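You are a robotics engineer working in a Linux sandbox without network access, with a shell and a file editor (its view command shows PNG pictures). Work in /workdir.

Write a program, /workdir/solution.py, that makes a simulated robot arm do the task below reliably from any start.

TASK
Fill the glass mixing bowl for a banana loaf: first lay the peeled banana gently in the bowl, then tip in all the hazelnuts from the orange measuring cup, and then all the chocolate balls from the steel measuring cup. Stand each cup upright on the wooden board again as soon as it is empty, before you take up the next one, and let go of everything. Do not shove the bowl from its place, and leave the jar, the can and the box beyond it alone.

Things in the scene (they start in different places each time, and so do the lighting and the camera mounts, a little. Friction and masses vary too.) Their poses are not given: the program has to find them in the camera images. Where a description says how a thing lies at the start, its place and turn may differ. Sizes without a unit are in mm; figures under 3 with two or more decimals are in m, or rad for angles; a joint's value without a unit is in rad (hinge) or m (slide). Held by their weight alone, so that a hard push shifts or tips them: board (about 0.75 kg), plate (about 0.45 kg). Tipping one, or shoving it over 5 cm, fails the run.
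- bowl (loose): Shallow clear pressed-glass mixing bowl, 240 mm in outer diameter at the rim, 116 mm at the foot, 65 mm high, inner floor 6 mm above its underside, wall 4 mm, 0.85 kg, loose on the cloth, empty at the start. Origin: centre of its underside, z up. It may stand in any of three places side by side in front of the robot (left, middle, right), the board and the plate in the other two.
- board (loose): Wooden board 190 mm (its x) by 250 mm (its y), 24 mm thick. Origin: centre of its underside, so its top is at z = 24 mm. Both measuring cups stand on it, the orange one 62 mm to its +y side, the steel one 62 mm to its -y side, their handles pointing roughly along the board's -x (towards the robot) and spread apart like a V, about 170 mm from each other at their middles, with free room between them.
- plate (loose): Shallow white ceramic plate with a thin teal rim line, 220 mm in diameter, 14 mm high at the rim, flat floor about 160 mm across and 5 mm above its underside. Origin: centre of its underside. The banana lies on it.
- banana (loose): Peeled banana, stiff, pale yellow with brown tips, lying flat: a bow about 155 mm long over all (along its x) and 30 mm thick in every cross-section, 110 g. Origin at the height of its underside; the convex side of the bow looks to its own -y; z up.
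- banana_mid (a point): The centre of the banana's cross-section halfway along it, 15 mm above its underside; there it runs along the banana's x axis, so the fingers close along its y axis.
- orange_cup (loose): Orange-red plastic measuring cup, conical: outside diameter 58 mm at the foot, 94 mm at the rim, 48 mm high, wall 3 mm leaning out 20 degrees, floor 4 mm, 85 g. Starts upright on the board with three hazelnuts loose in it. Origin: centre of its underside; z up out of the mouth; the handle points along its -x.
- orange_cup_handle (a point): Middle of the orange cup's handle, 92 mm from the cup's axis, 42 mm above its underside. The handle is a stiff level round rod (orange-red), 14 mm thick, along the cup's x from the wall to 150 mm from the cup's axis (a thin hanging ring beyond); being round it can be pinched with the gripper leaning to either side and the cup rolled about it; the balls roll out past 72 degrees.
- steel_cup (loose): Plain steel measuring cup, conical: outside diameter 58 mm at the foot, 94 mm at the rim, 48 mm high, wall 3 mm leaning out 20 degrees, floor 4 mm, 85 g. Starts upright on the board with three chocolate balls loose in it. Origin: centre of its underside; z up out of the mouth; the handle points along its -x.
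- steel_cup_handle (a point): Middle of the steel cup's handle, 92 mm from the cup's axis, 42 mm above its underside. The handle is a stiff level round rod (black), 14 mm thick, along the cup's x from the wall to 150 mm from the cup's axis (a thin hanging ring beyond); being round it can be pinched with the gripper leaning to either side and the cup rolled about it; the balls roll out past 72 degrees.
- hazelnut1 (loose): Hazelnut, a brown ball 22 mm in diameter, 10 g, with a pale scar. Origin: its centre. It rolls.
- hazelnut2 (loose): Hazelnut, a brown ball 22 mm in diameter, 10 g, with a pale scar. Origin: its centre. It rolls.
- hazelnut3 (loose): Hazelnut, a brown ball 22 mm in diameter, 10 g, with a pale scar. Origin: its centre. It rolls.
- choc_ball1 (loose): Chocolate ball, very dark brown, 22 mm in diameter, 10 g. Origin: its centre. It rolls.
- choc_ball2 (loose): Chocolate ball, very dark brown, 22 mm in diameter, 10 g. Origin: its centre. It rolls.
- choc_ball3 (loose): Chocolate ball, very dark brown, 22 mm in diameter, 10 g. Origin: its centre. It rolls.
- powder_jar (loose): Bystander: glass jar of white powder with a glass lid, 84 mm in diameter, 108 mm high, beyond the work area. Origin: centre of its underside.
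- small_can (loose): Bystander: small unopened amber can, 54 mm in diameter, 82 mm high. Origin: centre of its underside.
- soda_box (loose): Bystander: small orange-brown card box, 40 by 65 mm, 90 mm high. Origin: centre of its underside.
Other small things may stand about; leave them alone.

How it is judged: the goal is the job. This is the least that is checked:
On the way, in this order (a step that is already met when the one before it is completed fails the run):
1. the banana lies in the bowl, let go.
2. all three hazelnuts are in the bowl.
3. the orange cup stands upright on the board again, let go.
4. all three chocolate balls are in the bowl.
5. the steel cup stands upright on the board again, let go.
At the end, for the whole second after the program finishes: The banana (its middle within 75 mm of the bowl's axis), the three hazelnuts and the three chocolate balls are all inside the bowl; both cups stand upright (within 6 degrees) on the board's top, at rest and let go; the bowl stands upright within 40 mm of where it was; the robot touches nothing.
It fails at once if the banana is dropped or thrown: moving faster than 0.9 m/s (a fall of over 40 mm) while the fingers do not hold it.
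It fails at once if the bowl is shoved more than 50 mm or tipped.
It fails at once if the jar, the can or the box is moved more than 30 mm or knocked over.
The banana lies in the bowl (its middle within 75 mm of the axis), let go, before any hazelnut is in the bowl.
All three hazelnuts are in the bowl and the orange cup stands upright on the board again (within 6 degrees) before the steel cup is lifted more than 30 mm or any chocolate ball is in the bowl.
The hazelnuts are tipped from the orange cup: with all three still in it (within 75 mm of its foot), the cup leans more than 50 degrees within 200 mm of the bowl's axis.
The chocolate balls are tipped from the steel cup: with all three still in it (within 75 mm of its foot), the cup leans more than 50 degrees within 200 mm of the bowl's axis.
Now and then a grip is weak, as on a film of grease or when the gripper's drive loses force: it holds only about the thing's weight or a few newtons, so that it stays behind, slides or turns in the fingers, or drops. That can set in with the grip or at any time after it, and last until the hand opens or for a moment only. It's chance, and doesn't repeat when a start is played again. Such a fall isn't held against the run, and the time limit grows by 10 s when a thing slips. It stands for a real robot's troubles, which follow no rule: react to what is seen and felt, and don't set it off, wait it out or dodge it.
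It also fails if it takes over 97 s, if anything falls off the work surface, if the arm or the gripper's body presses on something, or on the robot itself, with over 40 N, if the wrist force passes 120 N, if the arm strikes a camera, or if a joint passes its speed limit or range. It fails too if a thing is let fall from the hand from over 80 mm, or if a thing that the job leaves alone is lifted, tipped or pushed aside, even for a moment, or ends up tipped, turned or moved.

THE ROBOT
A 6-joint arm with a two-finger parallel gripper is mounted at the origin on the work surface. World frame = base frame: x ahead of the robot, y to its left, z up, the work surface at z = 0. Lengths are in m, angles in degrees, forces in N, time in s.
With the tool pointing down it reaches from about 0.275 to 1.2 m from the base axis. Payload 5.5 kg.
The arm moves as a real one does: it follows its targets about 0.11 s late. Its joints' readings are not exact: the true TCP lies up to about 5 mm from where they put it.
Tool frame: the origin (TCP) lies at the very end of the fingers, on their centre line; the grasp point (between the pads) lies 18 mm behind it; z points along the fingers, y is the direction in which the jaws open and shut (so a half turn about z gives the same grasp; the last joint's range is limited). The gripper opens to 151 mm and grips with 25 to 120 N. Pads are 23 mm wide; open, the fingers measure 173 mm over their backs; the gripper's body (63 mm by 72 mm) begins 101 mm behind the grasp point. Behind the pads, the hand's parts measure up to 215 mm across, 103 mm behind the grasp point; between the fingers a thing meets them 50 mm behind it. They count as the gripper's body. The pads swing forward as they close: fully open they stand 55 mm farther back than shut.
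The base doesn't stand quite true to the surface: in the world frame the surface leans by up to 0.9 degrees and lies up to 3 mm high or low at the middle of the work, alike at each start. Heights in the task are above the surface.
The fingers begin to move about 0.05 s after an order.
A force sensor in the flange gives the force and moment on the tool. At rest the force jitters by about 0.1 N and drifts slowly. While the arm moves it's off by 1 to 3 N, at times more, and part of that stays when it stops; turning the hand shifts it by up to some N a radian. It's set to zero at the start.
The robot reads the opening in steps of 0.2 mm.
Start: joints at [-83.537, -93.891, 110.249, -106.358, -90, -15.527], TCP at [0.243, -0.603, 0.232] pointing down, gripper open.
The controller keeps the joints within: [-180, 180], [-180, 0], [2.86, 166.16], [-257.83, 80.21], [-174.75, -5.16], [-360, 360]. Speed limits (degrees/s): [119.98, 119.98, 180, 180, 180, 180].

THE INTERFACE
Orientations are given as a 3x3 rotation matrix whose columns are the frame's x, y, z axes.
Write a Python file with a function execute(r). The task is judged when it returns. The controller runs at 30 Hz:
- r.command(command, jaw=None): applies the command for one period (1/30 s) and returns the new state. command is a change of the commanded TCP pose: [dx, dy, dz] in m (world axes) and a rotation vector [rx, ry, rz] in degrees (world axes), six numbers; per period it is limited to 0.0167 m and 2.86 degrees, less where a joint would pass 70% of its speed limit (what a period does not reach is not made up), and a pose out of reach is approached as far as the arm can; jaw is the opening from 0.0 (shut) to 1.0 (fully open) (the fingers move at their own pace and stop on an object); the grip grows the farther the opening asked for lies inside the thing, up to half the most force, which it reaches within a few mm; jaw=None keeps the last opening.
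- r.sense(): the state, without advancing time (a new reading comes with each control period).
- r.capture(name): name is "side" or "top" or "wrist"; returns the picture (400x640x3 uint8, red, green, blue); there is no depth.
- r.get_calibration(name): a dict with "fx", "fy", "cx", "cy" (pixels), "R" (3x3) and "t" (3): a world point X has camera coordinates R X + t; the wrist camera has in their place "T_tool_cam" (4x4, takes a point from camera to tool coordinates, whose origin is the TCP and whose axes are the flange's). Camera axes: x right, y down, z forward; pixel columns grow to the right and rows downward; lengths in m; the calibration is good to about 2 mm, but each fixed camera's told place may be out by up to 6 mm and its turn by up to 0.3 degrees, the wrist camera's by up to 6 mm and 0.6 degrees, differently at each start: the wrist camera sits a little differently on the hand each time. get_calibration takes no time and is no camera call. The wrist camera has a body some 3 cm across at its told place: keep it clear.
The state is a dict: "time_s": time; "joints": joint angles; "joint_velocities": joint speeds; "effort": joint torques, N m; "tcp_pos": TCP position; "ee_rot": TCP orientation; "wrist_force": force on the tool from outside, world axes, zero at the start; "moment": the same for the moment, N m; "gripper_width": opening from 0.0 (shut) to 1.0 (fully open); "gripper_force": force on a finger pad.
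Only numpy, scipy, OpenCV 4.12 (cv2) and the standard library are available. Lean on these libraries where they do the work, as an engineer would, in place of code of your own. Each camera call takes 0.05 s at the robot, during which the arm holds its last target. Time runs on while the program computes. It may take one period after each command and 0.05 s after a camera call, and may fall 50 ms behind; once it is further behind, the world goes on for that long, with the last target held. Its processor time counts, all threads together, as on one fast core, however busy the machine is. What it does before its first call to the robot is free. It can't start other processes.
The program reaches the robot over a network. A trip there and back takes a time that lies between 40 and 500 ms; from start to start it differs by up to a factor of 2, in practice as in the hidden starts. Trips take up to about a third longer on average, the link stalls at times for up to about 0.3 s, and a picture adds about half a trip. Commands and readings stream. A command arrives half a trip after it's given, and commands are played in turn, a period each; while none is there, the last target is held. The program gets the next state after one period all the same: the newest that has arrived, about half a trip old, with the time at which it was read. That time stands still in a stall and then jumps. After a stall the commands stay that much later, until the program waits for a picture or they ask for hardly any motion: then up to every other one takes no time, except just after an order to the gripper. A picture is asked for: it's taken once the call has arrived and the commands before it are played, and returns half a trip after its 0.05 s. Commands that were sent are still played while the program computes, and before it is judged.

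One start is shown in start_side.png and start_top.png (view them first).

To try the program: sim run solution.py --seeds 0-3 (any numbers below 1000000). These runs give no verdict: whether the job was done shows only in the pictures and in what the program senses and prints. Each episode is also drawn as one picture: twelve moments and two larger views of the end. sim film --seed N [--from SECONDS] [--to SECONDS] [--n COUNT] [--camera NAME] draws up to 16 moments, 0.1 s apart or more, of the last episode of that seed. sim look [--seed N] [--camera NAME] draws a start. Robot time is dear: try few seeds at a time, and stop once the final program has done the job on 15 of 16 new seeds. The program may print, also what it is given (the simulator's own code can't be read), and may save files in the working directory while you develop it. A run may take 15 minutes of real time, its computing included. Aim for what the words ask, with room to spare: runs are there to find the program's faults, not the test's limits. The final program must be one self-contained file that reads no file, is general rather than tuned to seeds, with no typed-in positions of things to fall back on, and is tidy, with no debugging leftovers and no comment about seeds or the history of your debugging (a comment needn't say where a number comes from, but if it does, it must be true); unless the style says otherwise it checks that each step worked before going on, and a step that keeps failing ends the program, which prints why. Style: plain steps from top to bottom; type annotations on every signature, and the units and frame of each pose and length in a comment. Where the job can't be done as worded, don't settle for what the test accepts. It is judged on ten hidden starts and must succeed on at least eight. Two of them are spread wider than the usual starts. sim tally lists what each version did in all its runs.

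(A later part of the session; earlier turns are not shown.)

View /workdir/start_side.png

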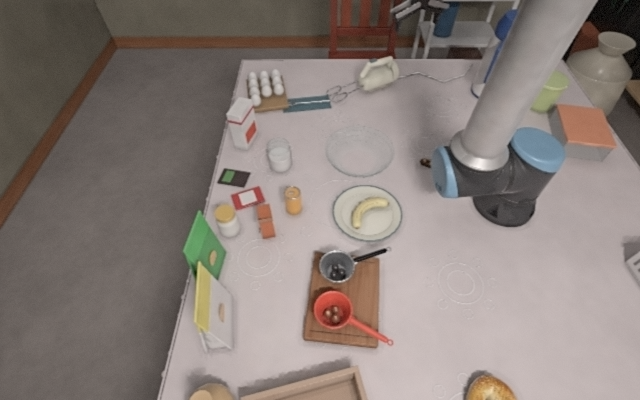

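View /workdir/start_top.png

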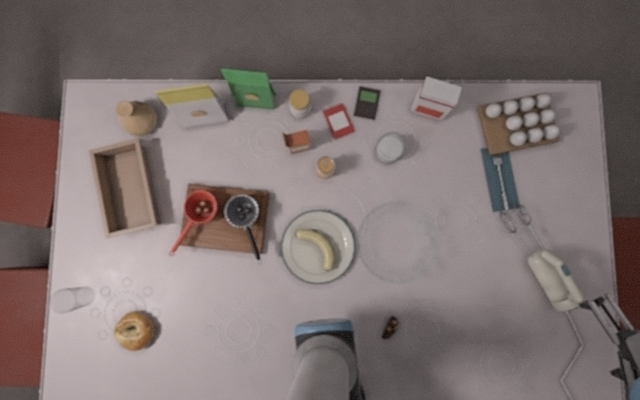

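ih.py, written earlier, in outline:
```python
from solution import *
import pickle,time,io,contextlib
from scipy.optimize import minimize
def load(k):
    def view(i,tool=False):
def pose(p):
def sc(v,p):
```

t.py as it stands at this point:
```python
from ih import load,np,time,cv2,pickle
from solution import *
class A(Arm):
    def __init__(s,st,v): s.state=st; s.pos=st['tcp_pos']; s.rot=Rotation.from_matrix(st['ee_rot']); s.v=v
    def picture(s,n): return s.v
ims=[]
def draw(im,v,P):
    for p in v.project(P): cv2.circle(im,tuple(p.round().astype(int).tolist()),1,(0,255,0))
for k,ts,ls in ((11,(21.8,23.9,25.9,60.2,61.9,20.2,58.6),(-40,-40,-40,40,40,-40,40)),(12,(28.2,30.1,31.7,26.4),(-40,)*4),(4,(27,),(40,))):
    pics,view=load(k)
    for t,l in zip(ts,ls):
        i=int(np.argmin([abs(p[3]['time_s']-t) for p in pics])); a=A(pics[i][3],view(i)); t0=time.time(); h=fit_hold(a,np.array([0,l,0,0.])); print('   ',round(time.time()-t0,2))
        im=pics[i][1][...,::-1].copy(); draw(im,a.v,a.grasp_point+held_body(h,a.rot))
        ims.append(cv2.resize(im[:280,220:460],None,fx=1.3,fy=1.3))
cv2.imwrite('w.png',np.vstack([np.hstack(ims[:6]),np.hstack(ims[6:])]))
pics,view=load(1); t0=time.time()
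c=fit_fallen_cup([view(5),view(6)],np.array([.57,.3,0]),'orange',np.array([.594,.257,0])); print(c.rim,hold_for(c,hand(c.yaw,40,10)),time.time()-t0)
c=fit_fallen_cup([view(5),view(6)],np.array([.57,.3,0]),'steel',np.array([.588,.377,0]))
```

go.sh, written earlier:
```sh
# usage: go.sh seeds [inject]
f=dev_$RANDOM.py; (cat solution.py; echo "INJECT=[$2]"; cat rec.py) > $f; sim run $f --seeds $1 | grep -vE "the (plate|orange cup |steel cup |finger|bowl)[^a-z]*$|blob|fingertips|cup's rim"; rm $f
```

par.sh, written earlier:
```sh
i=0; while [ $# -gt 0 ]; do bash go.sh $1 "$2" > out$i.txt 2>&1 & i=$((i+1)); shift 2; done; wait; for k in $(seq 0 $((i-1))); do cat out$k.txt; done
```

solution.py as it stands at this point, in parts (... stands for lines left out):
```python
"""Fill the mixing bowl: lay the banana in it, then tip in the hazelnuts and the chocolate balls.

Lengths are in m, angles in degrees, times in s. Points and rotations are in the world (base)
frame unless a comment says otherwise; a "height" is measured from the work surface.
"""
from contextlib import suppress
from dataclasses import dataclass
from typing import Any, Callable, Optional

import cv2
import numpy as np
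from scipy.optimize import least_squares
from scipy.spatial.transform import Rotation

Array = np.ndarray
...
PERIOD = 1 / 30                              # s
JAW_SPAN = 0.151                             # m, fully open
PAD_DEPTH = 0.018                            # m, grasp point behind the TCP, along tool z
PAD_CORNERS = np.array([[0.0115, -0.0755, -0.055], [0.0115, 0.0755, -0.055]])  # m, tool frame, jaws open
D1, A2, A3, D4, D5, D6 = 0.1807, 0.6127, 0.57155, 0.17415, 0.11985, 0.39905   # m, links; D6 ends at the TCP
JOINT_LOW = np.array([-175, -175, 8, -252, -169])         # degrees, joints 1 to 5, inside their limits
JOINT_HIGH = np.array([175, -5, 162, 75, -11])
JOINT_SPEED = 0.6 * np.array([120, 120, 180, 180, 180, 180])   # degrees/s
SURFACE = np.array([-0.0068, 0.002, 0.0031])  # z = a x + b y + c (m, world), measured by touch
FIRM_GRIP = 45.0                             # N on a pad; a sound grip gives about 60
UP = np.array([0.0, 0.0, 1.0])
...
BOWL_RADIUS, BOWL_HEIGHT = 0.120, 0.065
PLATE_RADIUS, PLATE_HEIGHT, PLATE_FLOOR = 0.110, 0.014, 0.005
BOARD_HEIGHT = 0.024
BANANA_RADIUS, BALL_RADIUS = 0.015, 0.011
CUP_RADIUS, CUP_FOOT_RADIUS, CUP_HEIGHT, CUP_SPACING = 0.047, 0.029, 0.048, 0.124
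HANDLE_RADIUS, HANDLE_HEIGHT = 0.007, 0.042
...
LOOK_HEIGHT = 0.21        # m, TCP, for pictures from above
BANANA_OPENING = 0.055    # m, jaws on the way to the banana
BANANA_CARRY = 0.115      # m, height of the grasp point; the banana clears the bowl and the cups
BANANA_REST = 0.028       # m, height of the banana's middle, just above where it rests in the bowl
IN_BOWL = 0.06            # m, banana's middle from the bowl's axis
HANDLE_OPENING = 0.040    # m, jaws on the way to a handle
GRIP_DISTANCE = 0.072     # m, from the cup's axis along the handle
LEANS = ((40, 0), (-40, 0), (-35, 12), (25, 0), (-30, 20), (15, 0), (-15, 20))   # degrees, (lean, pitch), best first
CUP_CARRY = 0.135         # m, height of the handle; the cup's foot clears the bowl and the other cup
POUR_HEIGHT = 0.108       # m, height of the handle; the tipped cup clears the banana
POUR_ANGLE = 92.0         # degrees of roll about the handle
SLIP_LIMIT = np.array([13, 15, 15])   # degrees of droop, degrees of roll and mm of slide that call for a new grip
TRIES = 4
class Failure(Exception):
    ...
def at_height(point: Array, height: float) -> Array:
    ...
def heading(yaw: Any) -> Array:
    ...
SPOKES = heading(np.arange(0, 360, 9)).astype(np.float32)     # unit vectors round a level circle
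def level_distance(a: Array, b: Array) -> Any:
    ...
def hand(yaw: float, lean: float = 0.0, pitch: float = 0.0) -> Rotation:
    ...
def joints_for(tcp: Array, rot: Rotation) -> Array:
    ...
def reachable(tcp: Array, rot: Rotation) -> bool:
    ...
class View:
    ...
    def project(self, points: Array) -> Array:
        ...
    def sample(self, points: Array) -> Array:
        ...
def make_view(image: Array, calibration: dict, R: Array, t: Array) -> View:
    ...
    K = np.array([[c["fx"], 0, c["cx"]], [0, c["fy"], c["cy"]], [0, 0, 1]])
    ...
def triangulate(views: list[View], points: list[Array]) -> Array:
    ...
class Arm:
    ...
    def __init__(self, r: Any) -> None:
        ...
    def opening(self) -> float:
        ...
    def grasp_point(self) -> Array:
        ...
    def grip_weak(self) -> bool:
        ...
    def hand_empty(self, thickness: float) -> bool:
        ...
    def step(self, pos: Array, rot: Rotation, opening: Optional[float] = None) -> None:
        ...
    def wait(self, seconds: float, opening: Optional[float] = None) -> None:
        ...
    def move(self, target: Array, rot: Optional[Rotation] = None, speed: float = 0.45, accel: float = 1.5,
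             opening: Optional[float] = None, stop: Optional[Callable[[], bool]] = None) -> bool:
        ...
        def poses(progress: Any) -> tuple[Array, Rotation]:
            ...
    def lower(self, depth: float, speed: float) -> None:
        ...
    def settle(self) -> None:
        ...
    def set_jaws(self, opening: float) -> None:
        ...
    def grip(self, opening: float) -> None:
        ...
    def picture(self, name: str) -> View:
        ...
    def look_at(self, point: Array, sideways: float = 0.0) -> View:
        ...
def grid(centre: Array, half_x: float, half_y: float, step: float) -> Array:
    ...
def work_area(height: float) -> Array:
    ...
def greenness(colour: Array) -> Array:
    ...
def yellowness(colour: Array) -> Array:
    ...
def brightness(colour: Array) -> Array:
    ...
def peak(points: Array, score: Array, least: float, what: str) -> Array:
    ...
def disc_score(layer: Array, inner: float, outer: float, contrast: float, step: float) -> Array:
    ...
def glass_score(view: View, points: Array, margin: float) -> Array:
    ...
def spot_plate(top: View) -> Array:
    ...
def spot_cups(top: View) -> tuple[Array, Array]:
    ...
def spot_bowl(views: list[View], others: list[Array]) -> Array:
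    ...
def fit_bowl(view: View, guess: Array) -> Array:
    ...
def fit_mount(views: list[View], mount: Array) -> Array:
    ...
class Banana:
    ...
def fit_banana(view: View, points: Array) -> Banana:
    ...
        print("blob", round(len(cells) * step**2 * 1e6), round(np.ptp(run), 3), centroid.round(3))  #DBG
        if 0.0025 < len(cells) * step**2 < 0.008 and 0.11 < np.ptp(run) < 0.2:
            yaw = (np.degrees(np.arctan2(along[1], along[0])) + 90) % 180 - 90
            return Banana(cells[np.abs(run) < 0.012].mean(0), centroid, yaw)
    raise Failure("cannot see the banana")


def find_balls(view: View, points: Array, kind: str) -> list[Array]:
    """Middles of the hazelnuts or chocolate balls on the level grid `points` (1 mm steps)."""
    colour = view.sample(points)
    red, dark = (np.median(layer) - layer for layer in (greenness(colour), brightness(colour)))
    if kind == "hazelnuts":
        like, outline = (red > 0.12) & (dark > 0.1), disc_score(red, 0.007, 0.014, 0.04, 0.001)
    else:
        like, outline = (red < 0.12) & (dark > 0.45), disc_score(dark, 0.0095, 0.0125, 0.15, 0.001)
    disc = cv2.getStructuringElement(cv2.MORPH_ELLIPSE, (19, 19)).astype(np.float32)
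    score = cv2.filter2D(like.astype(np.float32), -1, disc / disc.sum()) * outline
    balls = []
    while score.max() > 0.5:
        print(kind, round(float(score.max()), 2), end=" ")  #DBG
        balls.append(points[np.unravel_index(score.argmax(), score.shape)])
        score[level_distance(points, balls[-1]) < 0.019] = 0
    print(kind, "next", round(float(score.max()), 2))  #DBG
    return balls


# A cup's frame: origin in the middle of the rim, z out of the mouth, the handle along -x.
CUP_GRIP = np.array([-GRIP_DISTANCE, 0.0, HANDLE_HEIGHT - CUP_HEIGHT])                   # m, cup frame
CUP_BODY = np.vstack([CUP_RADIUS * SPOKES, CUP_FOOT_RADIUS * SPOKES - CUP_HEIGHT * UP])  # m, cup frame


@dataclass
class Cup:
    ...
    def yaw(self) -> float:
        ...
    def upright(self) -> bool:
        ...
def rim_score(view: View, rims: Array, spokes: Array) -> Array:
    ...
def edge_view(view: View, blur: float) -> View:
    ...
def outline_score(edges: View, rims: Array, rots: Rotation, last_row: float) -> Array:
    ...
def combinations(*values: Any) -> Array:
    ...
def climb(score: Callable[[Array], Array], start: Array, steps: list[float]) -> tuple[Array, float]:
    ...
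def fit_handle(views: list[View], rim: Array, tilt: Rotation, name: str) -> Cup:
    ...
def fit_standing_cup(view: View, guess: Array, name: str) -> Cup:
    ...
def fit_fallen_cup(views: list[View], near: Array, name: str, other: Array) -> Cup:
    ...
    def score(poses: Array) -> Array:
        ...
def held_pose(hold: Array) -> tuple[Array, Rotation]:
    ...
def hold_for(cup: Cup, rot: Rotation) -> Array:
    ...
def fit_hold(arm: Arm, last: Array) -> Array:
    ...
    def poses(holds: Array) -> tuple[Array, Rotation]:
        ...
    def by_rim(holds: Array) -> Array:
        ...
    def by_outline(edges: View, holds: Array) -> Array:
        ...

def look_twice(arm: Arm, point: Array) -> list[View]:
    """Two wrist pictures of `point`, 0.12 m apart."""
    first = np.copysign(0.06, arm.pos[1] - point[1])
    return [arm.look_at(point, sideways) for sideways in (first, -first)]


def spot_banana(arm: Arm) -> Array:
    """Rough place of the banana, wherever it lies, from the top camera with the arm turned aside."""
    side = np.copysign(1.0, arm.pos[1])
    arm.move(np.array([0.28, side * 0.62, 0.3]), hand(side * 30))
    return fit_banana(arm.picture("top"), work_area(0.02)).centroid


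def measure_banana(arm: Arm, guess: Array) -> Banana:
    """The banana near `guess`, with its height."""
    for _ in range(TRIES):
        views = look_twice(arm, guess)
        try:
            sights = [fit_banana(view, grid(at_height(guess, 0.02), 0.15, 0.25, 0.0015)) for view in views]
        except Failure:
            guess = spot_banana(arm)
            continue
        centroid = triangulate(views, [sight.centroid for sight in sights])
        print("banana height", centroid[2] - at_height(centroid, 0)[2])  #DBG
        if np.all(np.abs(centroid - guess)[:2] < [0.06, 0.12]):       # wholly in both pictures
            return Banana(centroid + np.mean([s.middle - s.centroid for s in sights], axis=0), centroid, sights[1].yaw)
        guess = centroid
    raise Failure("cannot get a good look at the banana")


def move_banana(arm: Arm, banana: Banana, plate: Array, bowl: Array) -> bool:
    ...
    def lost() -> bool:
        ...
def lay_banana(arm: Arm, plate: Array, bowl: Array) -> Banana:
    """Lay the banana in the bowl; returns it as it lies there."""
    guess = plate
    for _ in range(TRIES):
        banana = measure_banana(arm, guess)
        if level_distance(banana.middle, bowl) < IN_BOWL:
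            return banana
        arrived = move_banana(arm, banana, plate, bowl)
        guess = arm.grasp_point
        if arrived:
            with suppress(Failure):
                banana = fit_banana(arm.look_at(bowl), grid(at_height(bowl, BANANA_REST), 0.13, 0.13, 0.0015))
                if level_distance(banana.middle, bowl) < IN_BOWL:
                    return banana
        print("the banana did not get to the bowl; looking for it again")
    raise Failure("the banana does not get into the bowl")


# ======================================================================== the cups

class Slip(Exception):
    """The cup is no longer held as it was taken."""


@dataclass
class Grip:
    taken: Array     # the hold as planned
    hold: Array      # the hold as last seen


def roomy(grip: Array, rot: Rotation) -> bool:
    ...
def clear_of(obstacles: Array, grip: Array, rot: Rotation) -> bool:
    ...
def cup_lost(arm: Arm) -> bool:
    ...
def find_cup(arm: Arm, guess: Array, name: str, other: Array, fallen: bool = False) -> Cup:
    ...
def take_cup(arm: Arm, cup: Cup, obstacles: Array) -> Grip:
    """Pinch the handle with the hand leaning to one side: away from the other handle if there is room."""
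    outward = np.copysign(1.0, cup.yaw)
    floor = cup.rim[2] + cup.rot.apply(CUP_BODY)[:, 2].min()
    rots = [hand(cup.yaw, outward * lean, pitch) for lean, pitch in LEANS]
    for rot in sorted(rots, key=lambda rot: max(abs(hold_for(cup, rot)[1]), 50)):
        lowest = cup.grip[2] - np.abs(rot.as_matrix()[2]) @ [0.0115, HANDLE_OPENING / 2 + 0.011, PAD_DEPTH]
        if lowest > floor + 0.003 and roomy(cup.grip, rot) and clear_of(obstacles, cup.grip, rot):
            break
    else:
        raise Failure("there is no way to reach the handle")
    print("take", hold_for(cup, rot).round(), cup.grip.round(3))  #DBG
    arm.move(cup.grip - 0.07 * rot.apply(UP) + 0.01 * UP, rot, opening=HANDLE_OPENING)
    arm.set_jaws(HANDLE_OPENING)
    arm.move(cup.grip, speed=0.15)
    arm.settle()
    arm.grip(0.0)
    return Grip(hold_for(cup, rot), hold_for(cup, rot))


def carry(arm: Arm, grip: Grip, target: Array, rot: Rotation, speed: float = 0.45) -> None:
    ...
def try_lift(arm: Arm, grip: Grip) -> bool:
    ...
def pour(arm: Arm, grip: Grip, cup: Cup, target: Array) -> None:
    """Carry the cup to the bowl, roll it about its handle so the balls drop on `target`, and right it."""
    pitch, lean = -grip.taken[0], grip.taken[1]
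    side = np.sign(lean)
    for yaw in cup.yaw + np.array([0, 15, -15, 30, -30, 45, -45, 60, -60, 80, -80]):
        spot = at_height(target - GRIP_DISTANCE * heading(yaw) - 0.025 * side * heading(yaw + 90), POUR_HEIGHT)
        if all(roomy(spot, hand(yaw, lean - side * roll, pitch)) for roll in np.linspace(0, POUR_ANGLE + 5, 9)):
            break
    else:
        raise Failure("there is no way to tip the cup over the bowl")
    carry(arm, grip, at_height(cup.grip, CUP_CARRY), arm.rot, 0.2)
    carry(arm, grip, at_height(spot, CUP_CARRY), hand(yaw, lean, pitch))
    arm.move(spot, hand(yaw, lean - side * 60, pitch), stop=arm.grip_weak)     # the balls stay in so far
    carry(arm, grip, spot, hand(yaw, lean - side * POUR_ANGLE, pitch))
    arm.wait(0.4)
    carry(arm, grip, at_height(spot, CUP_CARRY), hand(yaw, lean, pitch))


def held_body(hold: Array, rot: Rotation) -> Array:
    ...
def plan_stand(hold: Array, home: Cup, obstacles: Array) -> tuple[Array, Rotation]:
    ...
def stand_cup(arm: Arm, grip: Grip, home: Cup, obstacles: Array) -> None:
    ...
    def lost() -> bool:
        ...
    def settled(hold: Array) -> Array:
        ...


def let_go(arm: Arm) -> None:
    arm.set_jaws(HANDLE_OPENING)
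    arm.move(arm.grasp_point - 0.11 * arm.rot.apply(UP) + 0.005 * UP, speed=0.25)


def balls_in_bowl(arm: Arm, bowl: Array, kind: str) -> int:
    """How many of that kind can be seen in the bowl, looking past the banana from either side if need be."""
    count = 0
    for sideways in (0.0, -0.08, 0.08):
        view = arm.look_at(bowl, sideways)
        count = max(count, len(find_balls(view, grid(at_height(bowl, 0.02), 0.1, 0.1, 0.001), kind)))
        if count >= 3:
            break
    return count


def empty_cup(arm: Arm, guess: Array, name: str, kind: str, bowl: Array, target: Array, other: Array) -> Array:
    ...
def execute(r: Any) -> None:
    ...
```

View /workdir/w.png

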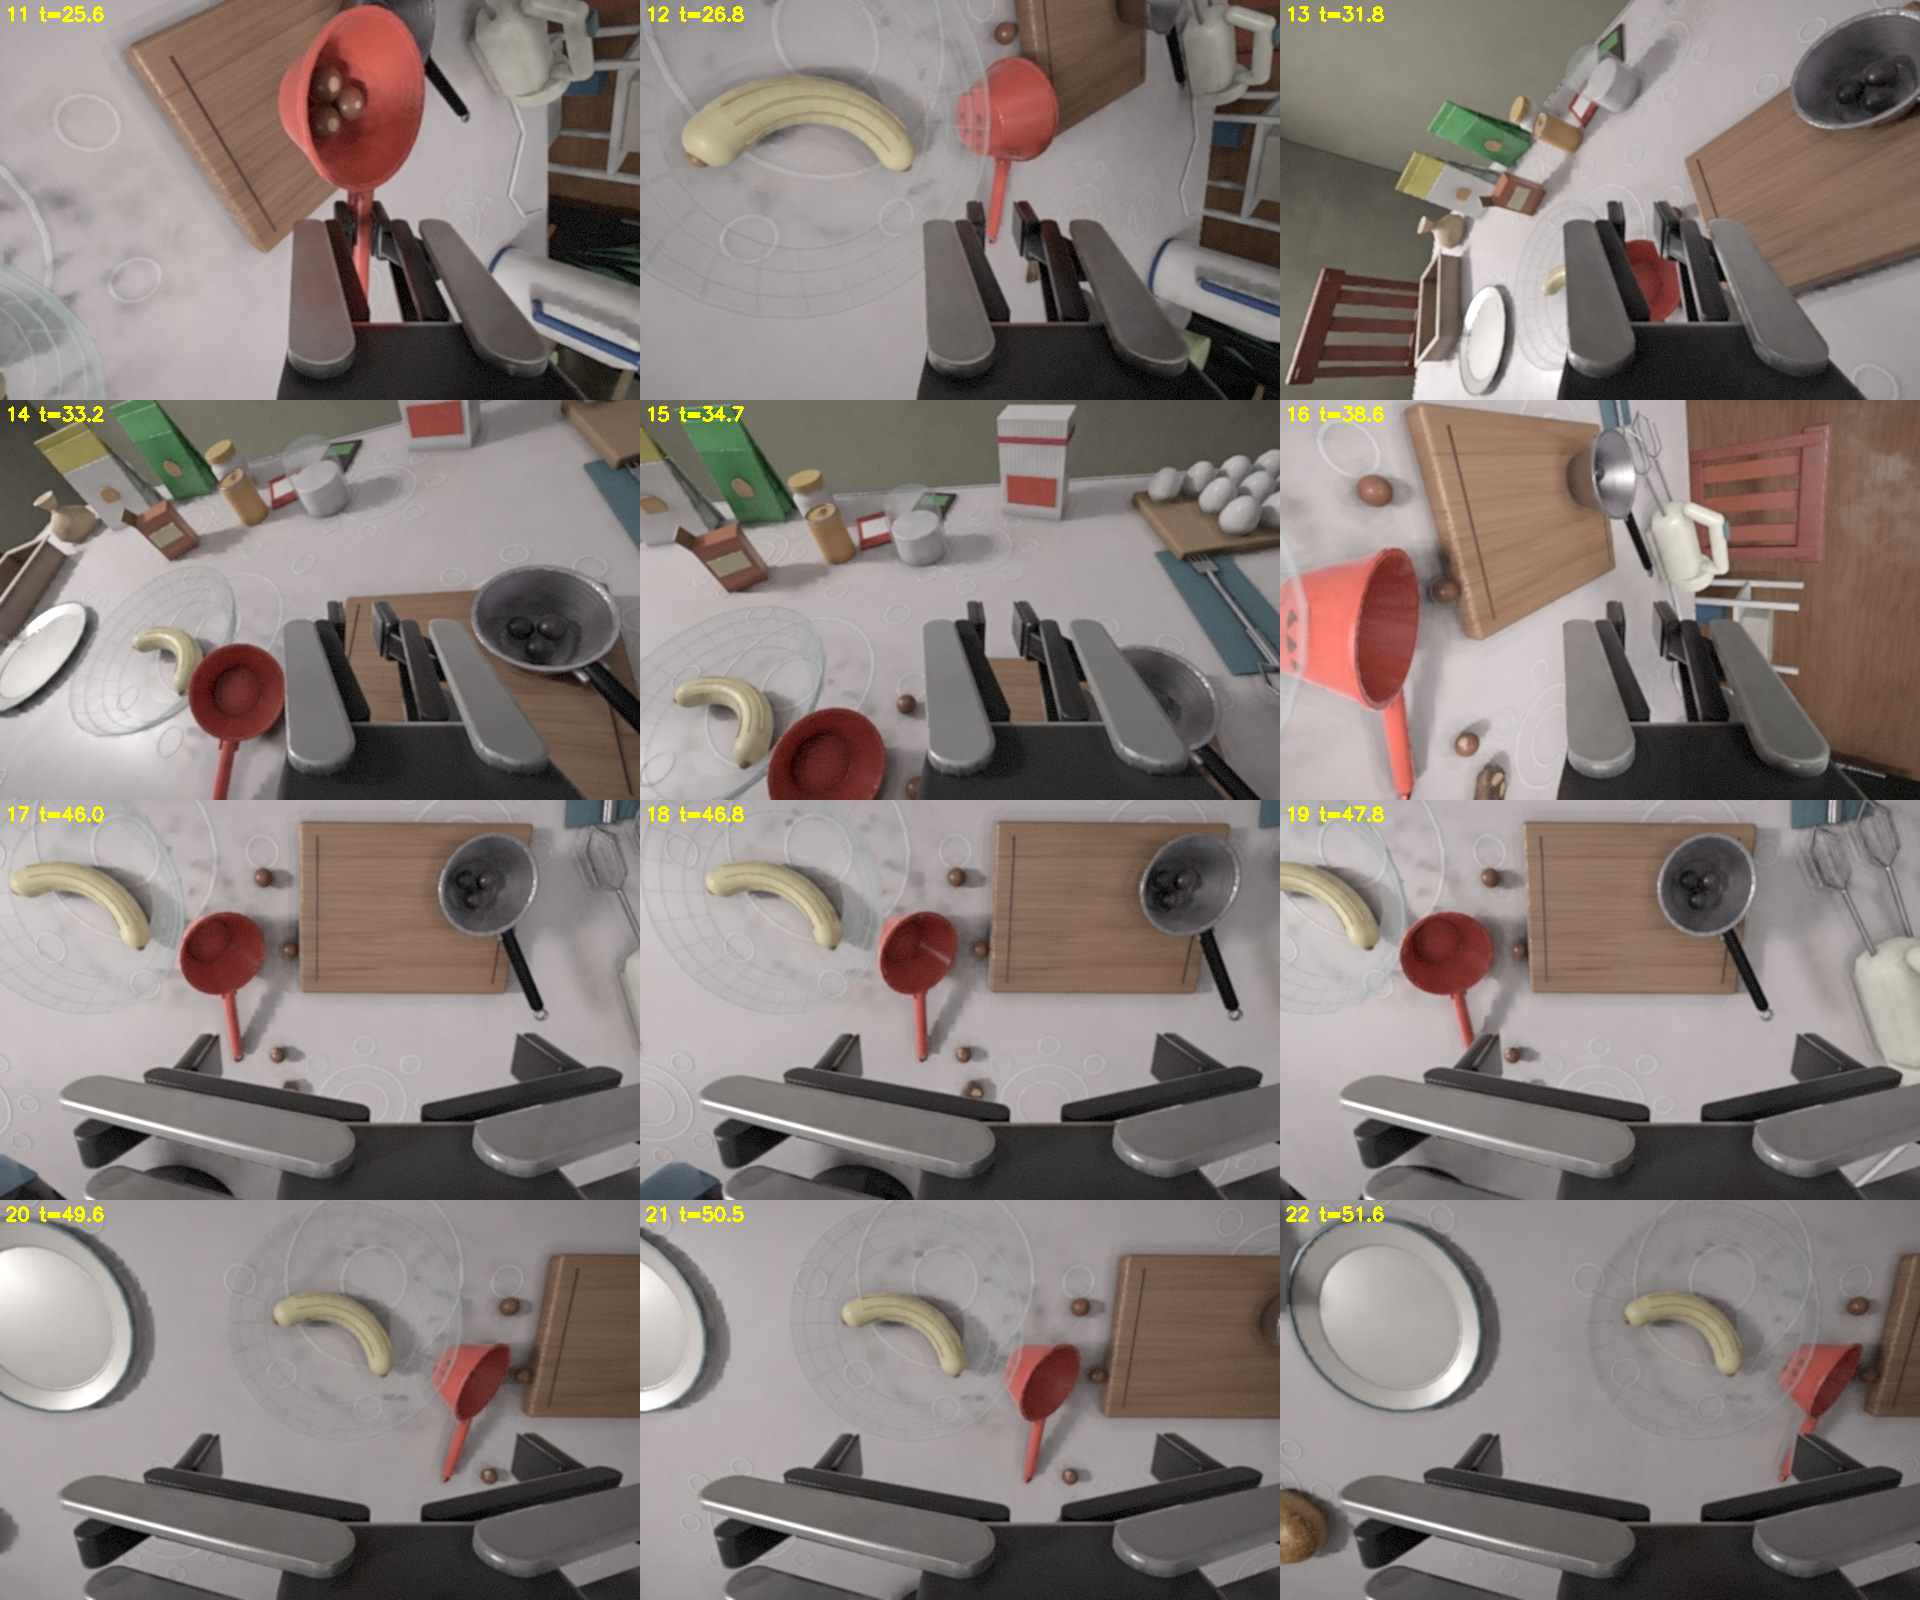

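```bash
cd /workdir; cat > t.py <<'E'
from ih import load,np,time,cv2,pickle
from solution import *
import io,contextlib
np.set_printoptions(precision=2,suppress=True,linewidth=200)
ims=[]
for k,i in [(k,-1) for k in (2,3,4,5,6,8,9,10,14,15)]+[(14,'h'),(15,'h')]:
    pics,view=load(k)
    if i=='h': i=[j for j,p in enumerate(pics) if np.linalg.norm(p[3]['tcp_pos']-pics[-1][3]['tcp_pos'])<.01][-2]
    p=pics[i][3]['tcp_pos']+[.04,0,0]; points=grid(at_height(p,.02),.1,.1,.001); v=view(i)
    colour=v.sample(points); red, dark = (np.median(layer) - layer for layer in (greenness(colour), brightness(colour)))
    like=(red < 0.12) & (dark > 0.45)
    disc = cv2.getStructuringElement(cv2.MORPH_ELLIPSE, (19, 19)).astype(np.float32); disc/=disc.sum()
    gx,gy=np.gradient(cv2.GaussianBlur(dark,(0,0),.7)); mag=np.hypot(gx,gy)+.015
    F=np.pad(np.dstack([gx/mag,gy/mag]),((12,12),(12,12),(0,0))); s=0
    for d in heading(np.arange(0,360,10))[:,:2]:
        a,b=12+np.rint(d*10.7).astype(int); s=s+np.clip(-F[a:a+200,b:b+200]@d,0,1)**4/36
    sc=cv2.filter2D(like.astype(np.float32), -1, disc); md=cv2.filter2D(dark,-1,disc); score=s*sc; out=[]
    im=cv2.resize(np.clip(colour[...,::-1]*1.4,0,255).astype(np.uint8),None,fx=1.6,fy=1.6)
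    for n in range(5):
        j=np.unravel_index(score.argmax(),score.shape); out.append((score[j],md[j])); score[level_distance(points,points[j])<.019]=0; cv2.putText(im,str(n),(int(j[1]*1.6)-4,int(j[0]*1.6)+4),0,.4,(0,255,0))
    ims.append(im); print(k,*np.array(out).T)
cv2.imwrite('w.png',np.vstack([np.hstack(ims[:6]),np.hstack(ims[6:])]))
E
python3 t.py
```

View /workdir/w.png

```text
2 [0.64 0.6  0.59 0.22 0.07] [1.   1.07 1.02 0.59 0.74]
3 [0.67 0.46 0.4  0.17 0.1 ] [1.19 1.14 1.01 0.67 0.69]
4 [0.53 0.41 0.35 0.23 0.19] [0.8  0.84 0.85 0.54 0.9 ]
5 [0.5  0.42 0.38 0.22 0.14] [1.04 1.09 1.04 0.93 0.5 ]
6 [0.61 0.6  0.55 0.06 0.05] [0.66 0.67 0.68 0.51 0.43]
8 [0.68 0.6  0.48 0.19 0.16] [1.09 1.02 1.09 0.8  0.66]
9 [0.67 0.56 0.43 0.18 0.17] [1.04 1.05 1.07 0.66 0.48]
10 [0.68 0.4  0.38 0.08 0.07] [1.24 0.94 0.91 0.94 0.51]
14 [0.44 0.44 0.36 0.15 0.13] [0.73 0.71 0.71 0.57 0.56]
15 [0.65 0.51 0.25 0.24 0.14] [1.06 1.02 0.88 0.67 0.81]
14 [0.15 0.04 0.04 0.02 0.01] [0.53 0.48 0.51 0.44 0.36]
15 [0.25 0.1  0.06 0.02 0.02] [0.87 0.83 0.49 0.37 0.32]
```

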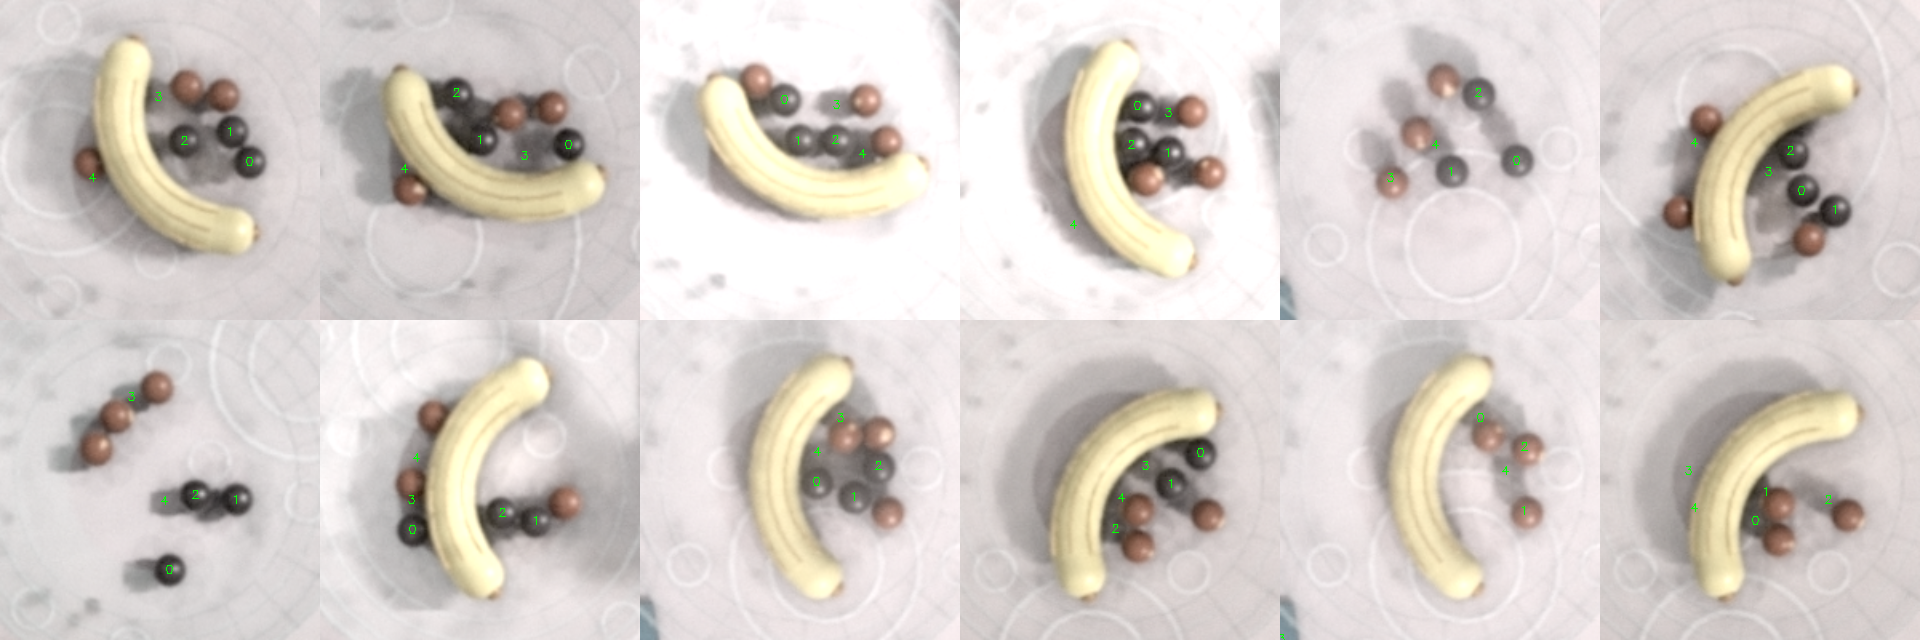

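```bash
cd /workdir; python3 - <<'E'
s=open('solution.py').read()
a=s.index('def find_balls'); b=s.index("# A cup's frame")
s=s[:a]+'''def peaks(points: Array, score: Array, least: float) -> list[Array]:
    """The grid points where `score` peaks above `least`, best first, at least a ball apart."""
    found = []
    while score.max() > least:
        print(round(float(score.max()), 2), end=" ")  #DBG
        found.append(points[np.unravel_index(score.argmax(), score.shape)])
        score = np.where(level_distance(points, found[-1]) < 0.019, 0, score)
    print("balls; next", round(float(score.max()), 2))  #DBG
    return found


def find_balls(view: View, centre: Array, half: float, kind: str) -> list[Array]:
    """Middles of the hazelnuts or chocolate balls up to `half` (m) from `centre`, from a wrist picture."""
    points = grid(centre, half, half, 0.001)
    colour = view.sample(points)
    red, dark = (np.median(layer) - layer for layer in (greenness(colour), brightness(colour)))
    like = (red > 0.12) & (dark > 0.1) if kind == "hazelnuts" else (red < 0.12) & (dark > 0.45)
    disc = cv2.getStructuringElement(cv2.MORPH_ELLIPSE, (19, 19)).astype(np.float32)
    filled = cv2.filter2D(like.astype(np.float32), -1, disc / disc.sum())
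    if kind == "hazelnuts":
        return peaks(points, filled * disc_score(red, 0.007, 0.014, 0.04, 0.001), 0.45)

    # Shadows are dark too, but lack a round edge.
    slope = np.dstack(np.gradient(cv2.GaussianBlur(dark, (0, 0), 0.7)))
    slope = np.pad(slope / (np.linalg.norm(slope, axis=2, keepdims=True) + 0.015), ((12, 12), (12, 12), (0, 0)))
    roundness = 0.0
    for spoke in SPOKES[:, :2]:
        i, j = 12 + np.rint(10.7 * spoke).astype(int)
        roundness += np.clip(-slope[i:i + len(dark), j:j + len(dark)] @ spoke, 0, 1) ** 4 / len(SPOKES)
    return peaks(points, filled * roundness, 0.28)


def spot_strays(before: View, now: View, taken_up: list[tuple[Array, float]]) -> list[Array]:
    """Ball-sized dark spots that are new in the top picture, outside the (middle, radius) circles `taken_up`."""
    points = work_area(BALL_RADIUS)
    darker = brightness(before.sample(points)) - brightness(now.sample(points))
    free = np.all([level_distance(points, middle) > radius for middle, radius in taken_up], axis=0)
    spots = free * (darker - np.median(darker) > 0.25) * disc_score(darker, 0.004, 0.019, 0.2, 0.003)
    return peaks(points, spots, 0.8)[:3]


'''+s[b:]

s=s.replace('''def spot_banana(arm: Arm) -> Array:
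    """Rough place of the banana, wherever it lies, from the top camera with the arm turned aside."""
    side = np.copysign(1.0, arm.pos[1])
    arm.move(np.array([0.28, side * 0.62, 0.3]), hand(side * 30))
    return fit_banana(arm.picture("top"), work_area(0.02)).centroid
''','''def look_over_all(arm: Arm) -> View:
    """A top picture with the arm turned aside."""
    side = np.copysign(1.0, arm.pos[1])
    arm.move(np.array([0.28, side * 0.6, 0.28]), hand(side * 30))
    return arm.picture("top")
''').replace("guess = spot_banana(arm)","guess = fit_banana(look_over_all(arm), work_area(0.02)).centroid")

s=s.replace('''    hold: Array      # the hold as last seen
''','''    hold: Array      # the hold as last seen
    tipped: bool = False
''')
s=s.replace('''    carry(arm, grip, spot, hand(yaw, lean - side * POUR_ANGLE''','''    grip.tipped = not arm.grip_weak()
    carry(arm, grip, spot, hand(yaw, lean - side * POUR_ANGLE''')
s=s.replace('''    arm.wait(0.4)
''','''    grip.tipped = True
    arm.wait(0.4)
''')

a=s.index('    rots = [hand(cup.yaw, outward'); b=s.index('def carry')
s=s[:a]+'''    rots = sorted((hand(cup.yaw, outward * lean, pitch) for lean, pitch in LEANS),
                  key=lambda rot: max(abs(hold_for(cup, rot)[1]), 50))
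    for sink, rot in product((0.0, 0.009), rots):       # a low handle is taken nearer the fingertips
        point = cup.grip - sink * rot.apply(UP)
        lowest = point[2] - np.abs(rot.as_matrix()[2]) @ [0.0115, HANDLE_OPENING / 2 + 0.011, PAD_DEPTH]
        if lowest > floor + 0.003 and roomy(point, rot) and clear_of(obstacles, point, rot):
            break
    else:
        raise Failure("there is no way to reach the handle")
    print("take", hold_for(cup, rot).round(), cup.grip.round(3), sink)  #DBG
    arm.move(point - 0.07 * rot.apply(UP) + 0.01 * UP, rot, opening=HANDLE_OPENING)
    arm.set_jaws(HANDLE_OPENING)
    arm.move(point, speed=0.15)
    arm.settle()
    arm.grip(0.0)
    hold = hold_for(cup, rot) + [0, 0, 0, 1000 * sink]
    return Grip(hold, hold)


'''+s[b:]
s=s.replace("from typing","from itertools import product\nfrom typing")

a=s.index('def balls_in_bowl')
s=s[:a]+'''# ======================================================================== the balls

@dataclass
class Scene:
    """What is known of the table (m, world frame)."""
    first_top: View            # the top picture at the start
    bowl: Array                # middle of the bowl's rim
    landing: Array             # where in the bowl the balls are to land
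    cups: dict[str, Array]     # middles of the cups' rims

    def obstacles(self, names: Any) -> Array:
        """Points round the rims of the bowl and of the named cups."""
        cups = [self.cups[name] + CUP_RADIUS * SPOKES for name in names]
        return np.vstack([self.bowl + BOWL_RADIUS * heading(np.arange(0, 360, 3)), *cups])


def bowl_has_all(arm: Arm, bowl: Array, kind: str) -> bool:
    """Three of that kind can be seen in the bowl, looking past the banana from either side if need be."""
    return any(len(find_balls(arm.look_at(bowl, sideways), at_height(bowl, 0.02), 0.1, kind)) >= 3
               for sideways in (0.0, -0.08, 0.08))


def fetch_ball(arm: Arm, scene: Scene, guess: Array, kind: str, destination: Array) -> None:
    """Pick up the stray ball near `guess`, if there is one, and let it go at `destination`."""
    views = look_twice(arm, guess)
    sights = [find_balls(view, guess, 0.045, kind) for view in views]
    if not all(sights):
        return
    first = min(sights[0], key=lambda ball: level_distance(ball, guess))
    ball = triangulate(views, [first, min(sights[1], key=lambda ball: level_distance(ball, first))])
    ball[2] = max(ball[2], at_height(ball, BALL_RADIUS)[2])
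    grip = ball + (PAD_DEPTH + 0.004 - BALL_RADIUS) * UP        # fingertips 4 mm off the floor

    def clutter(yaw: float) -> float:
        """How unlike the ball's surroundings the ground is where the two fingers come down."""
        around = np.median(views[1].sample(ball + 0.03 * SPOKES[None])[0], axis=0)
        x, y = combinations([-0.012, 0, 0.012], [-0.032, -0.026, -0.02, 0.02, 0.026, 0.032]).T
        under = views[1].sample(ball + (np.outer(x, heading(yaw)) + np.outer(y, heading(yaw + 90)))[None])[0]
        return np.mean(np.abs(greenness(under) - greenness(around)) + 0.2 * np.abs(brightness(under) - brightness(around)))

    obstacles = scene.obstacles(scene.cups)
    yaws = [yaw for yaw in np.arange(-90.0, 90, 15) if roomy(grip, hand(yaw)) and clear_of(obstacles, grip, hand(yaw))]
    if not yaws:
        raise Failure(f"one of the {kind} lies where the hand cannot get at it")
    print("ball", ball.round(4), min(yaws, key=clutter))  #DBG
    arm.move(at_height(grip, 0.11), hand(min(yaws, key=clutter)), opening=HANDLE_OPENING)
    arm.set_jaws(HANDLE_OPENING)
    arm.move(grip + 0.005 * UP, speed=0.2)
    arm.lower(0.005, 0.008)
    arm.grip(0.0)
    if not arm.grip_weak():
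        arm.move(at_height(grip, 0.11))
        arm.move(at_height(destination, 0.11))
        arm.move(destination + grip - ball, speed=0.2)
        arm.settle()
    arm.set_jaws(2 * BALL_RADIUS + 0.008)
    arm.move(at_height(arm.grasp_point, 0.13))


def gather_strays(arm: Arm, scene: Scene, cup: Cup, kind: str, destination: Array) -> None:
    """Bring the balls that lie loose on the table to `destination`."""
    handle = [(cup.grip - d * heading(cup.yaw), 0.025) for d in np.arange(-0.02, 0.1, 0.01)]
    taken_up = [(scene.bowl, 0.09), *((rim, CUP_RADIUS + 0.012) for rim in scene.cups.values()), *handle]
    for guess in spot_strays(scene.first_top, look_over_all(arm), taken_up):
        print(f"looking for one of the {kind} on the table")
        fetch_ball(arm, scene, guess, kind, destination)


# ======================================================================== the job

def empty_cup(arm: Arm, scene: Scene, name: str, kind: str) -> None:
    """Tip the cup's balls into the bowl and stand the cup on the board again."""
    (other,) = set(scene.cups) - {name}
    obstacles = scene.obstacles([other])
    home = cup = find_cup(arm, scene.cups[name], name, scene.cups[other])
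    standing, tipped, emptied, slipped = True, False, False, False
    for _ in range(TRIES):
        grip = take_cup(arm, cup, obstacles)
        if try_lift(arm, grip):
            try:
                if standing:
                    pour(arm, grip, cup, scene.landing)
                    emptied = True
            except Slip:
                print(f"the {name} cup slipped in the fingers; putting it down")
                slipped = True
            if not cup_lost(arm):
                stand_cup(arm, grip, home, obstacles)
        else:
            print(f"the grip on the {name} cup is weak; taking it again")
        fallen, last_seen = cup_lost(arm), arm.grasp_point + held_body(grip.hold, arm.rot).mean(0)
        let_go(arm)

        cup = find_cup(arm, last_seen, name, scene.cups[other], fallen)
        scene.cups[name], tipped = cup.rim, tipped or grip.tipped
        standing = cup.upright and abs(cup.rim[2] - home.rim[2]) < 0.008 and level_distance(cup.rim, home.rim) < 0.06
        if not standing:
            print(f"the {name} cup does not stand on the board; taking it again")
        elif tipped:
            if bowl_has_all(arm, scene.bowl, kind):
                return
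            gather_strays(arm, scene, cup, kind, at_height(scene.landing, 0.055))
            if bowl_has_all(arm, scene.bowl, kind):
                return
            if emptied:
                raise Failure(f"the {name} cup is empty, but not all the {kind} can be seen in the bowl")
        elif slipped:
            gather_strays(arm, scene, cup, kind, cup.rim - 0.008 * UP)
            slipped = False
    raise Failure(f"the {name} cup could not be emptied and stood on the board in {TRIES} tries")


def execute(r: Any) -> None:
    arm = Arm(r)
    try:
        # Find the things roughly with the fixed cameras.
        top, side, fingers = arm.picture("top"), arm.picture("side"), arm.picture("wrist")
        plate = spot_plate(top)
        orange, steel = spot_cups(top)
        bowl = spot_bowl([top, side], [plate, orange, steel])

        # Correct the wrist camera by its view of the fingers, then measure the bowl with it.
        arm.mount = fit_mount([fingers, arm.look_at(bowl)], arm.mount)
        bowl = fit_bowl(arm.picture("wrist"), bowl)

        # Lay the banana in; the balls are to land on the open floor inside its bow.
        banana = lay_banana(arm, plate, bowl)
        hollow = banana.centroid - banana.middle
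        scene = Scene(top, bowl, bowl + 0.015 * hollow / np.linalg.norm(hollow), {"orange": orange, "steel": steel})

        # Empty the cups, one after the other.
        empty_cup(arm, scene, "orange", "hazelnuts")
        empty_cup(arm, scene, "steel", "chocolate balls")
        print("done: the bowl is filled and both cups stand on the board")
    except Failure as failure:
        print(f"stopped: {failure}")
'''
open('solution.py','w').write(s)
E
sed -i 's/|blob|/|blob|upright on the board 0|/' go.sh
time bash par.sh 5 "(3,2.8,0.25,13.9)" 20 "(1,1.7,0.3,40),(4,5.2,99,13.8)" 21 "(3,8.6,0.35,20)" 22 "(2,2.4,0.35,20)"
```

```text
seed 5: ran (67.86 s, 0.2 s of it while the program computed)
  peaks (forces smoothed over 0.04 s; joint_speed as a share of its limit): {'wrist_N': 16.28, 'joint_speed': 0.58}
  printed:
    mount [-6.1 -1.5 -0.3] [-0.   0.7  0.  -0.7]
    the bowl's rim 0.92 [ 0.407  -0.364   0.0646]
    banana height 0.018341306318647003
    the orange cup's handle 0.75 [  0.4383   0.3273   0.0663 -33.    ]
    take [ -0. -40.   0.   0.] [0.438 0.327 0.066] 0.0
    hold [ -2.2 -40.   -2.    0. ] 0.53 19.5
    hold [ -1.5 -41.    0.    0. ] 0.56 20.4
    hold [ -1.5 -41.   -0.5   0. ] 0.57 22.9
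    hold [ -2.2 -39.   -2.    0. ] 0.64 25.4
    hold [  0. -40.  -1.   0.] 0.55 28.1
    stand 0 0 [-0.002 -0.003  0.   ]
    hold [ -3.8 -41.   -1.   -0.8] 0.54 30.6
    touched [0.00630157 0.00970357 0.06513033]
    the orange cup's handle 0.75 [  0.4377   0.3243   0.0663 -33.75  ]
    1.0 1.0 0.98 balls; next 0.0
    the steel cup's handle 0.93 [ 0.433   0.128   0.0661 30.    ]
    take [-0. 40.  0.  0.] [0.433 0.128 0.066] 0.0
    the grip on the steel cup is weak; taking it again
    the steel cup's handle 0.91 [ 0.4339  0.128   0.0661 29.25  ]
    take [-0. 40.  0.  0.] [0.434 0.128 0.066] 0.0
    hold [-2.3 42.  -1.   1.5] 0.64 48.9
    hold [-3.  42.  -0.5  1.5] 0.59 49.8
    hold [ 2.2 38.  -2.   3.8] 0.61 52.0
    hold [-3.  41.  -2.   5.2] 0.53 54.5
    hold [ 3.  41.  -2.5  5.2] 0.6 57.1
    stand 0 0 [-0.001  0.001 -0.   ]
    hold [-4.5 41.  -1.   4.5] 0.57 59.4
    touched [ 0.00578509 -0.01002007  0.06608838]
    the steel cup's handle 0.91 [ 0.4326  0.1286  0.0661 30.75  ]
    0.55 0.54 0.39 balls; next 0.23
    done: the bowl is filled and both cups stand on the board
    record 16
seed 5 drawn, picture: /workdir/pics/film_32_5.png
1 run
seed 20: ran (69.2 s, 1.3 s of it while the program computed)
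  peaks (forces smoothed over 0.04 s; joint_speed as a share of its limit): {'wrist_N': 102.22, 'joint_speed': 0.6}
  printed:
    mount [-2.2 -0.1  4.4] [-0.  -0.5  0.   0.5]
    the bowl's rim 0.77 [0.511  0.242  0.0652]
    banana height 0.022420282211305913
    the banana did not get to the bowl; looking for it again
    banana height 0.025268274872911674
    the orange cup's handle 0.62 [  0.4951  -0.1964   0.0649 -31.5   ]
    take [ -0. -40.   0.   0.] [ 0.495 -0.196  0.065] 0.0
    the grip on the orange cup is weak; taking it again
    the orange cup's handle 0.62 [  0.4944  -0.1965   0.0648 -31.5   ]
    take [ -0. -40.   0.   0.] [ 0.494 -0.196  0.065] 0.0
    hold [  1.5 -40.    1.   -1.5] 0.48 24.5
    hold [ -0.  -41.    1.5  -4.5] 0.56 25.3
    hold [ -0.  -42.    0.5  -6.8] 0.56 27.3
    hold [  0.7 -41.    1.   -6.8] 0.66 29.8
    hold [  0.7 -41.    0.5  -5.2] 0.55 32.3
    stand 0 0 [-0.001 -0.001 -0.   ]
    hold [  0.7 -41.    1.   -5.2] 0.55 34.3
    touched [0.0060454  0.0098652  0.06558197]
    the orange cup's handle 0.62 [  0.4941  -0.1983   0.0648 -32.25  ]
    1.0 0.92 0.89 balls; next 0.0
    the steel cup's handle 0.85 [ 0.4792 -0.3791  0.0647 18.75  ]
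    take [-0. 40.  0.  0.] [ 0.479 -0.379  0.065] 0.0
    hold [ 1.5 40.   1.5  0. ] 0.77 46.7
    hold [ 1.5 40.   2.   0. ] 0.75 47.4
    hold [ 2.2 40.   1.5 -0.8] 0.68 49.8
    hold [12.7 38.  -1.   5.2] 0.46 51.7
    the steel cup slipped in the fingers; putting it down
    stand 0 0 [ 0.001 -0.003  0.004]
    far hold [ 56.2 -10.    4.    0. ] 0.53 55.3
    stand 0 0 [-0.004 -0.001 -0.   ]
    far hold [112.   59.   29.5   0. ] 0.36 57.4
    stand 40 0 [ 0.022 -0.01   0.07 ]
    far hold [105.5  49.    2.    0.8] 0.35 60.0
    stand 40 0 [0.041 0.005 0.056]
    far hold [115.8  62.   13.    0. ] 0.35 61.2
    touched [-0.0154898  -0.00188234  0.15543616]
    stopped: cannot see the steel cup's handle (score 0.11)
    record 19
seed 20 drawn, picture: /workdir/pics/film_31_20.png
1 run
seed 21: ran (62.66 s, 0.76 s of it while the program computed)
  peaks (forces smoothed over 0.04 s; joint_speed as a share of its limit): {'wrist_N': 38.78, 'joint_speed': 0.58}
  printed:
    mount [-4.1 -0.6  3.8] [ 0.  0.  0. -0.]
    the bowl's rim 0.83 [0.509  0.314  0.0653]
    banana height 0.01974181277723103
    the orange cup's handle 0.72 [  0.5427  -0.1172   0.0647 -22.5   ]
    take [ -0. -40.   0.   0.] [ 0.543 -0.117  0.065] 0.0
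    hold [ -1.5 -41.   -0.5   0. ] 0.45 20.1
    hold [ -4.5 -41.   -2.5   0. ] 0.55 20.9
    hold [ -3.  -41.   -1.5  -1.5] 0.51 23.0
    hold [ -2.2 -39.   -2.   -1.5] 0.67 25.4
    hold [  0.8 -37.   -1.   -1.5] 0.5 28.0
    stand 0 0 [-0.001 -0.003  0.   ]
    hold [  0.8 -37.   -1.   -1.5] 0.52 30.0
    touched [0.00442772 0.01068945 0.06537993]
    the orange cup's handle 0.71 [  0.5414  -0.1213   0.0647 -22.5   ]
    1.0 1.0 1.0 balls; next 0.0
    the steel cup's handle 0.97 [ 0.5561 -0.3073  0.0644 31.5   ]
    take [-0. 40.  0.  0.] [ 0.556 -0.307  0.064] 0.0
    hold [ 0.7 41.   1.   0. ] 0.75 42.2
    hold [-0.  41.   1.   2.2] 0.72 43.0
    hold [-0.8 43.   0.5  2.2] 0.67 45.4
    hold [ 0.7 39.   0.   1.5] 0.51 47.9
    far hold [-24.   48.    5.    3.8] 0.39 50.4
    the steel cup slipped in the fingers; putting it down
    stand 0 0 [-0.002 -0.004  0.002]
    hold [-29.2  52.    0.5   3.8] 0.42 53.2
    touched [ 0.0126274  -0.00659403  0.09094248]
    stopped: cannot see the steel cup's handle (score 0.24)
    record 17
seed 21 drawn, picture: /workdir/pics/film_34_21.png
1 run
seed 22: ran (64.88 s, 0.18 s of it while the program computed)
  peaks (forces smoothed over 0.04 s; joint_speed as a share of its limit): {'wrist_N': 13.2, 'joint_speed': 0.59}
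  printed:
    mount [-0.1 -0.9  0.3] [ 0. -1.  0.  1.]
    the bowl's rim 0.74 [0.521 0.196 0.065]
    banana height 0.017302313629215305
    the banana did not get to the bowl; looking for it again
    banana height 0.017640635706606254
    the orange cup's handle 0.75 [  0.4344  -0.1881   0.0653 -35.25  ]
    take [  0. -40.   0.   0.] [ 0.434 -0.188  0.065] 0.0
    hold [ -3.7 -40.   -2.5   0. ] 0.52 24.6
    hold [ -2.2 -40.   -2.   -0.8] 0.51 25.4
    hold [  0.  -38.   -0.5  -0.8] 0.56 27.3
    hold [  0.  -38.   -2.   -1.5] 0.65 29.7
    hold [  0.8 -37.   -2.   -1.5] 0.52 32.3
    stand 0 0 [ 0.001  0.001 -0.   ]
    hold [  0.  -37.   -2.5  -1.5] 0.47 34.2
    touched [0.00667767 0.00944869 0.06532326]
    the orange cup's handle 0.76 [  0.434   -0.1889   0.0653 -35.25  ]
    0.99 0.99 0.83 balls; next 0.0
    the steel cup's handle 0.86 [ 0.4115 -0.3826  0.0652 24.75  ]
    take [-0. 40.  0.  0.] [ 0.412 -0.383  0.065] 0.0
    hold [ 1.5 39.   0.   1.5] 0.77 46.4
    hold [ 1.5 38.  -0.5  2.2] 0.75 47.2
    hold [ 3.  41.  -1.5  0.8] 0.73 49.5
    hold [ 5.2 42.  -1.  -2.2] 0.51 51.9
    hold [ 3.7 42.  -1.  -1.5] 0.73 54.5
    stand 0 0 [-0.     0.001 -0.   ]
    hold [ 3.7 41.  -0.5  0. ] 0.7 56.7
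    touched [ 0.00484397 -0.01050738  0.06584687]
    the steel cup's handle 0.86 [ 0.4116 -0.3818  0.0652 26.25  ]
    0.51 0.49 0.45 balls; next 0.17
    done: the bowl is filled and both cups stand on the board
    record 18
seed 22 drawn, picture: /workdir/pics/film_33_22.png
1 run

real	2m2.738s
user	0m0.148s
sys	0m0.101s
```

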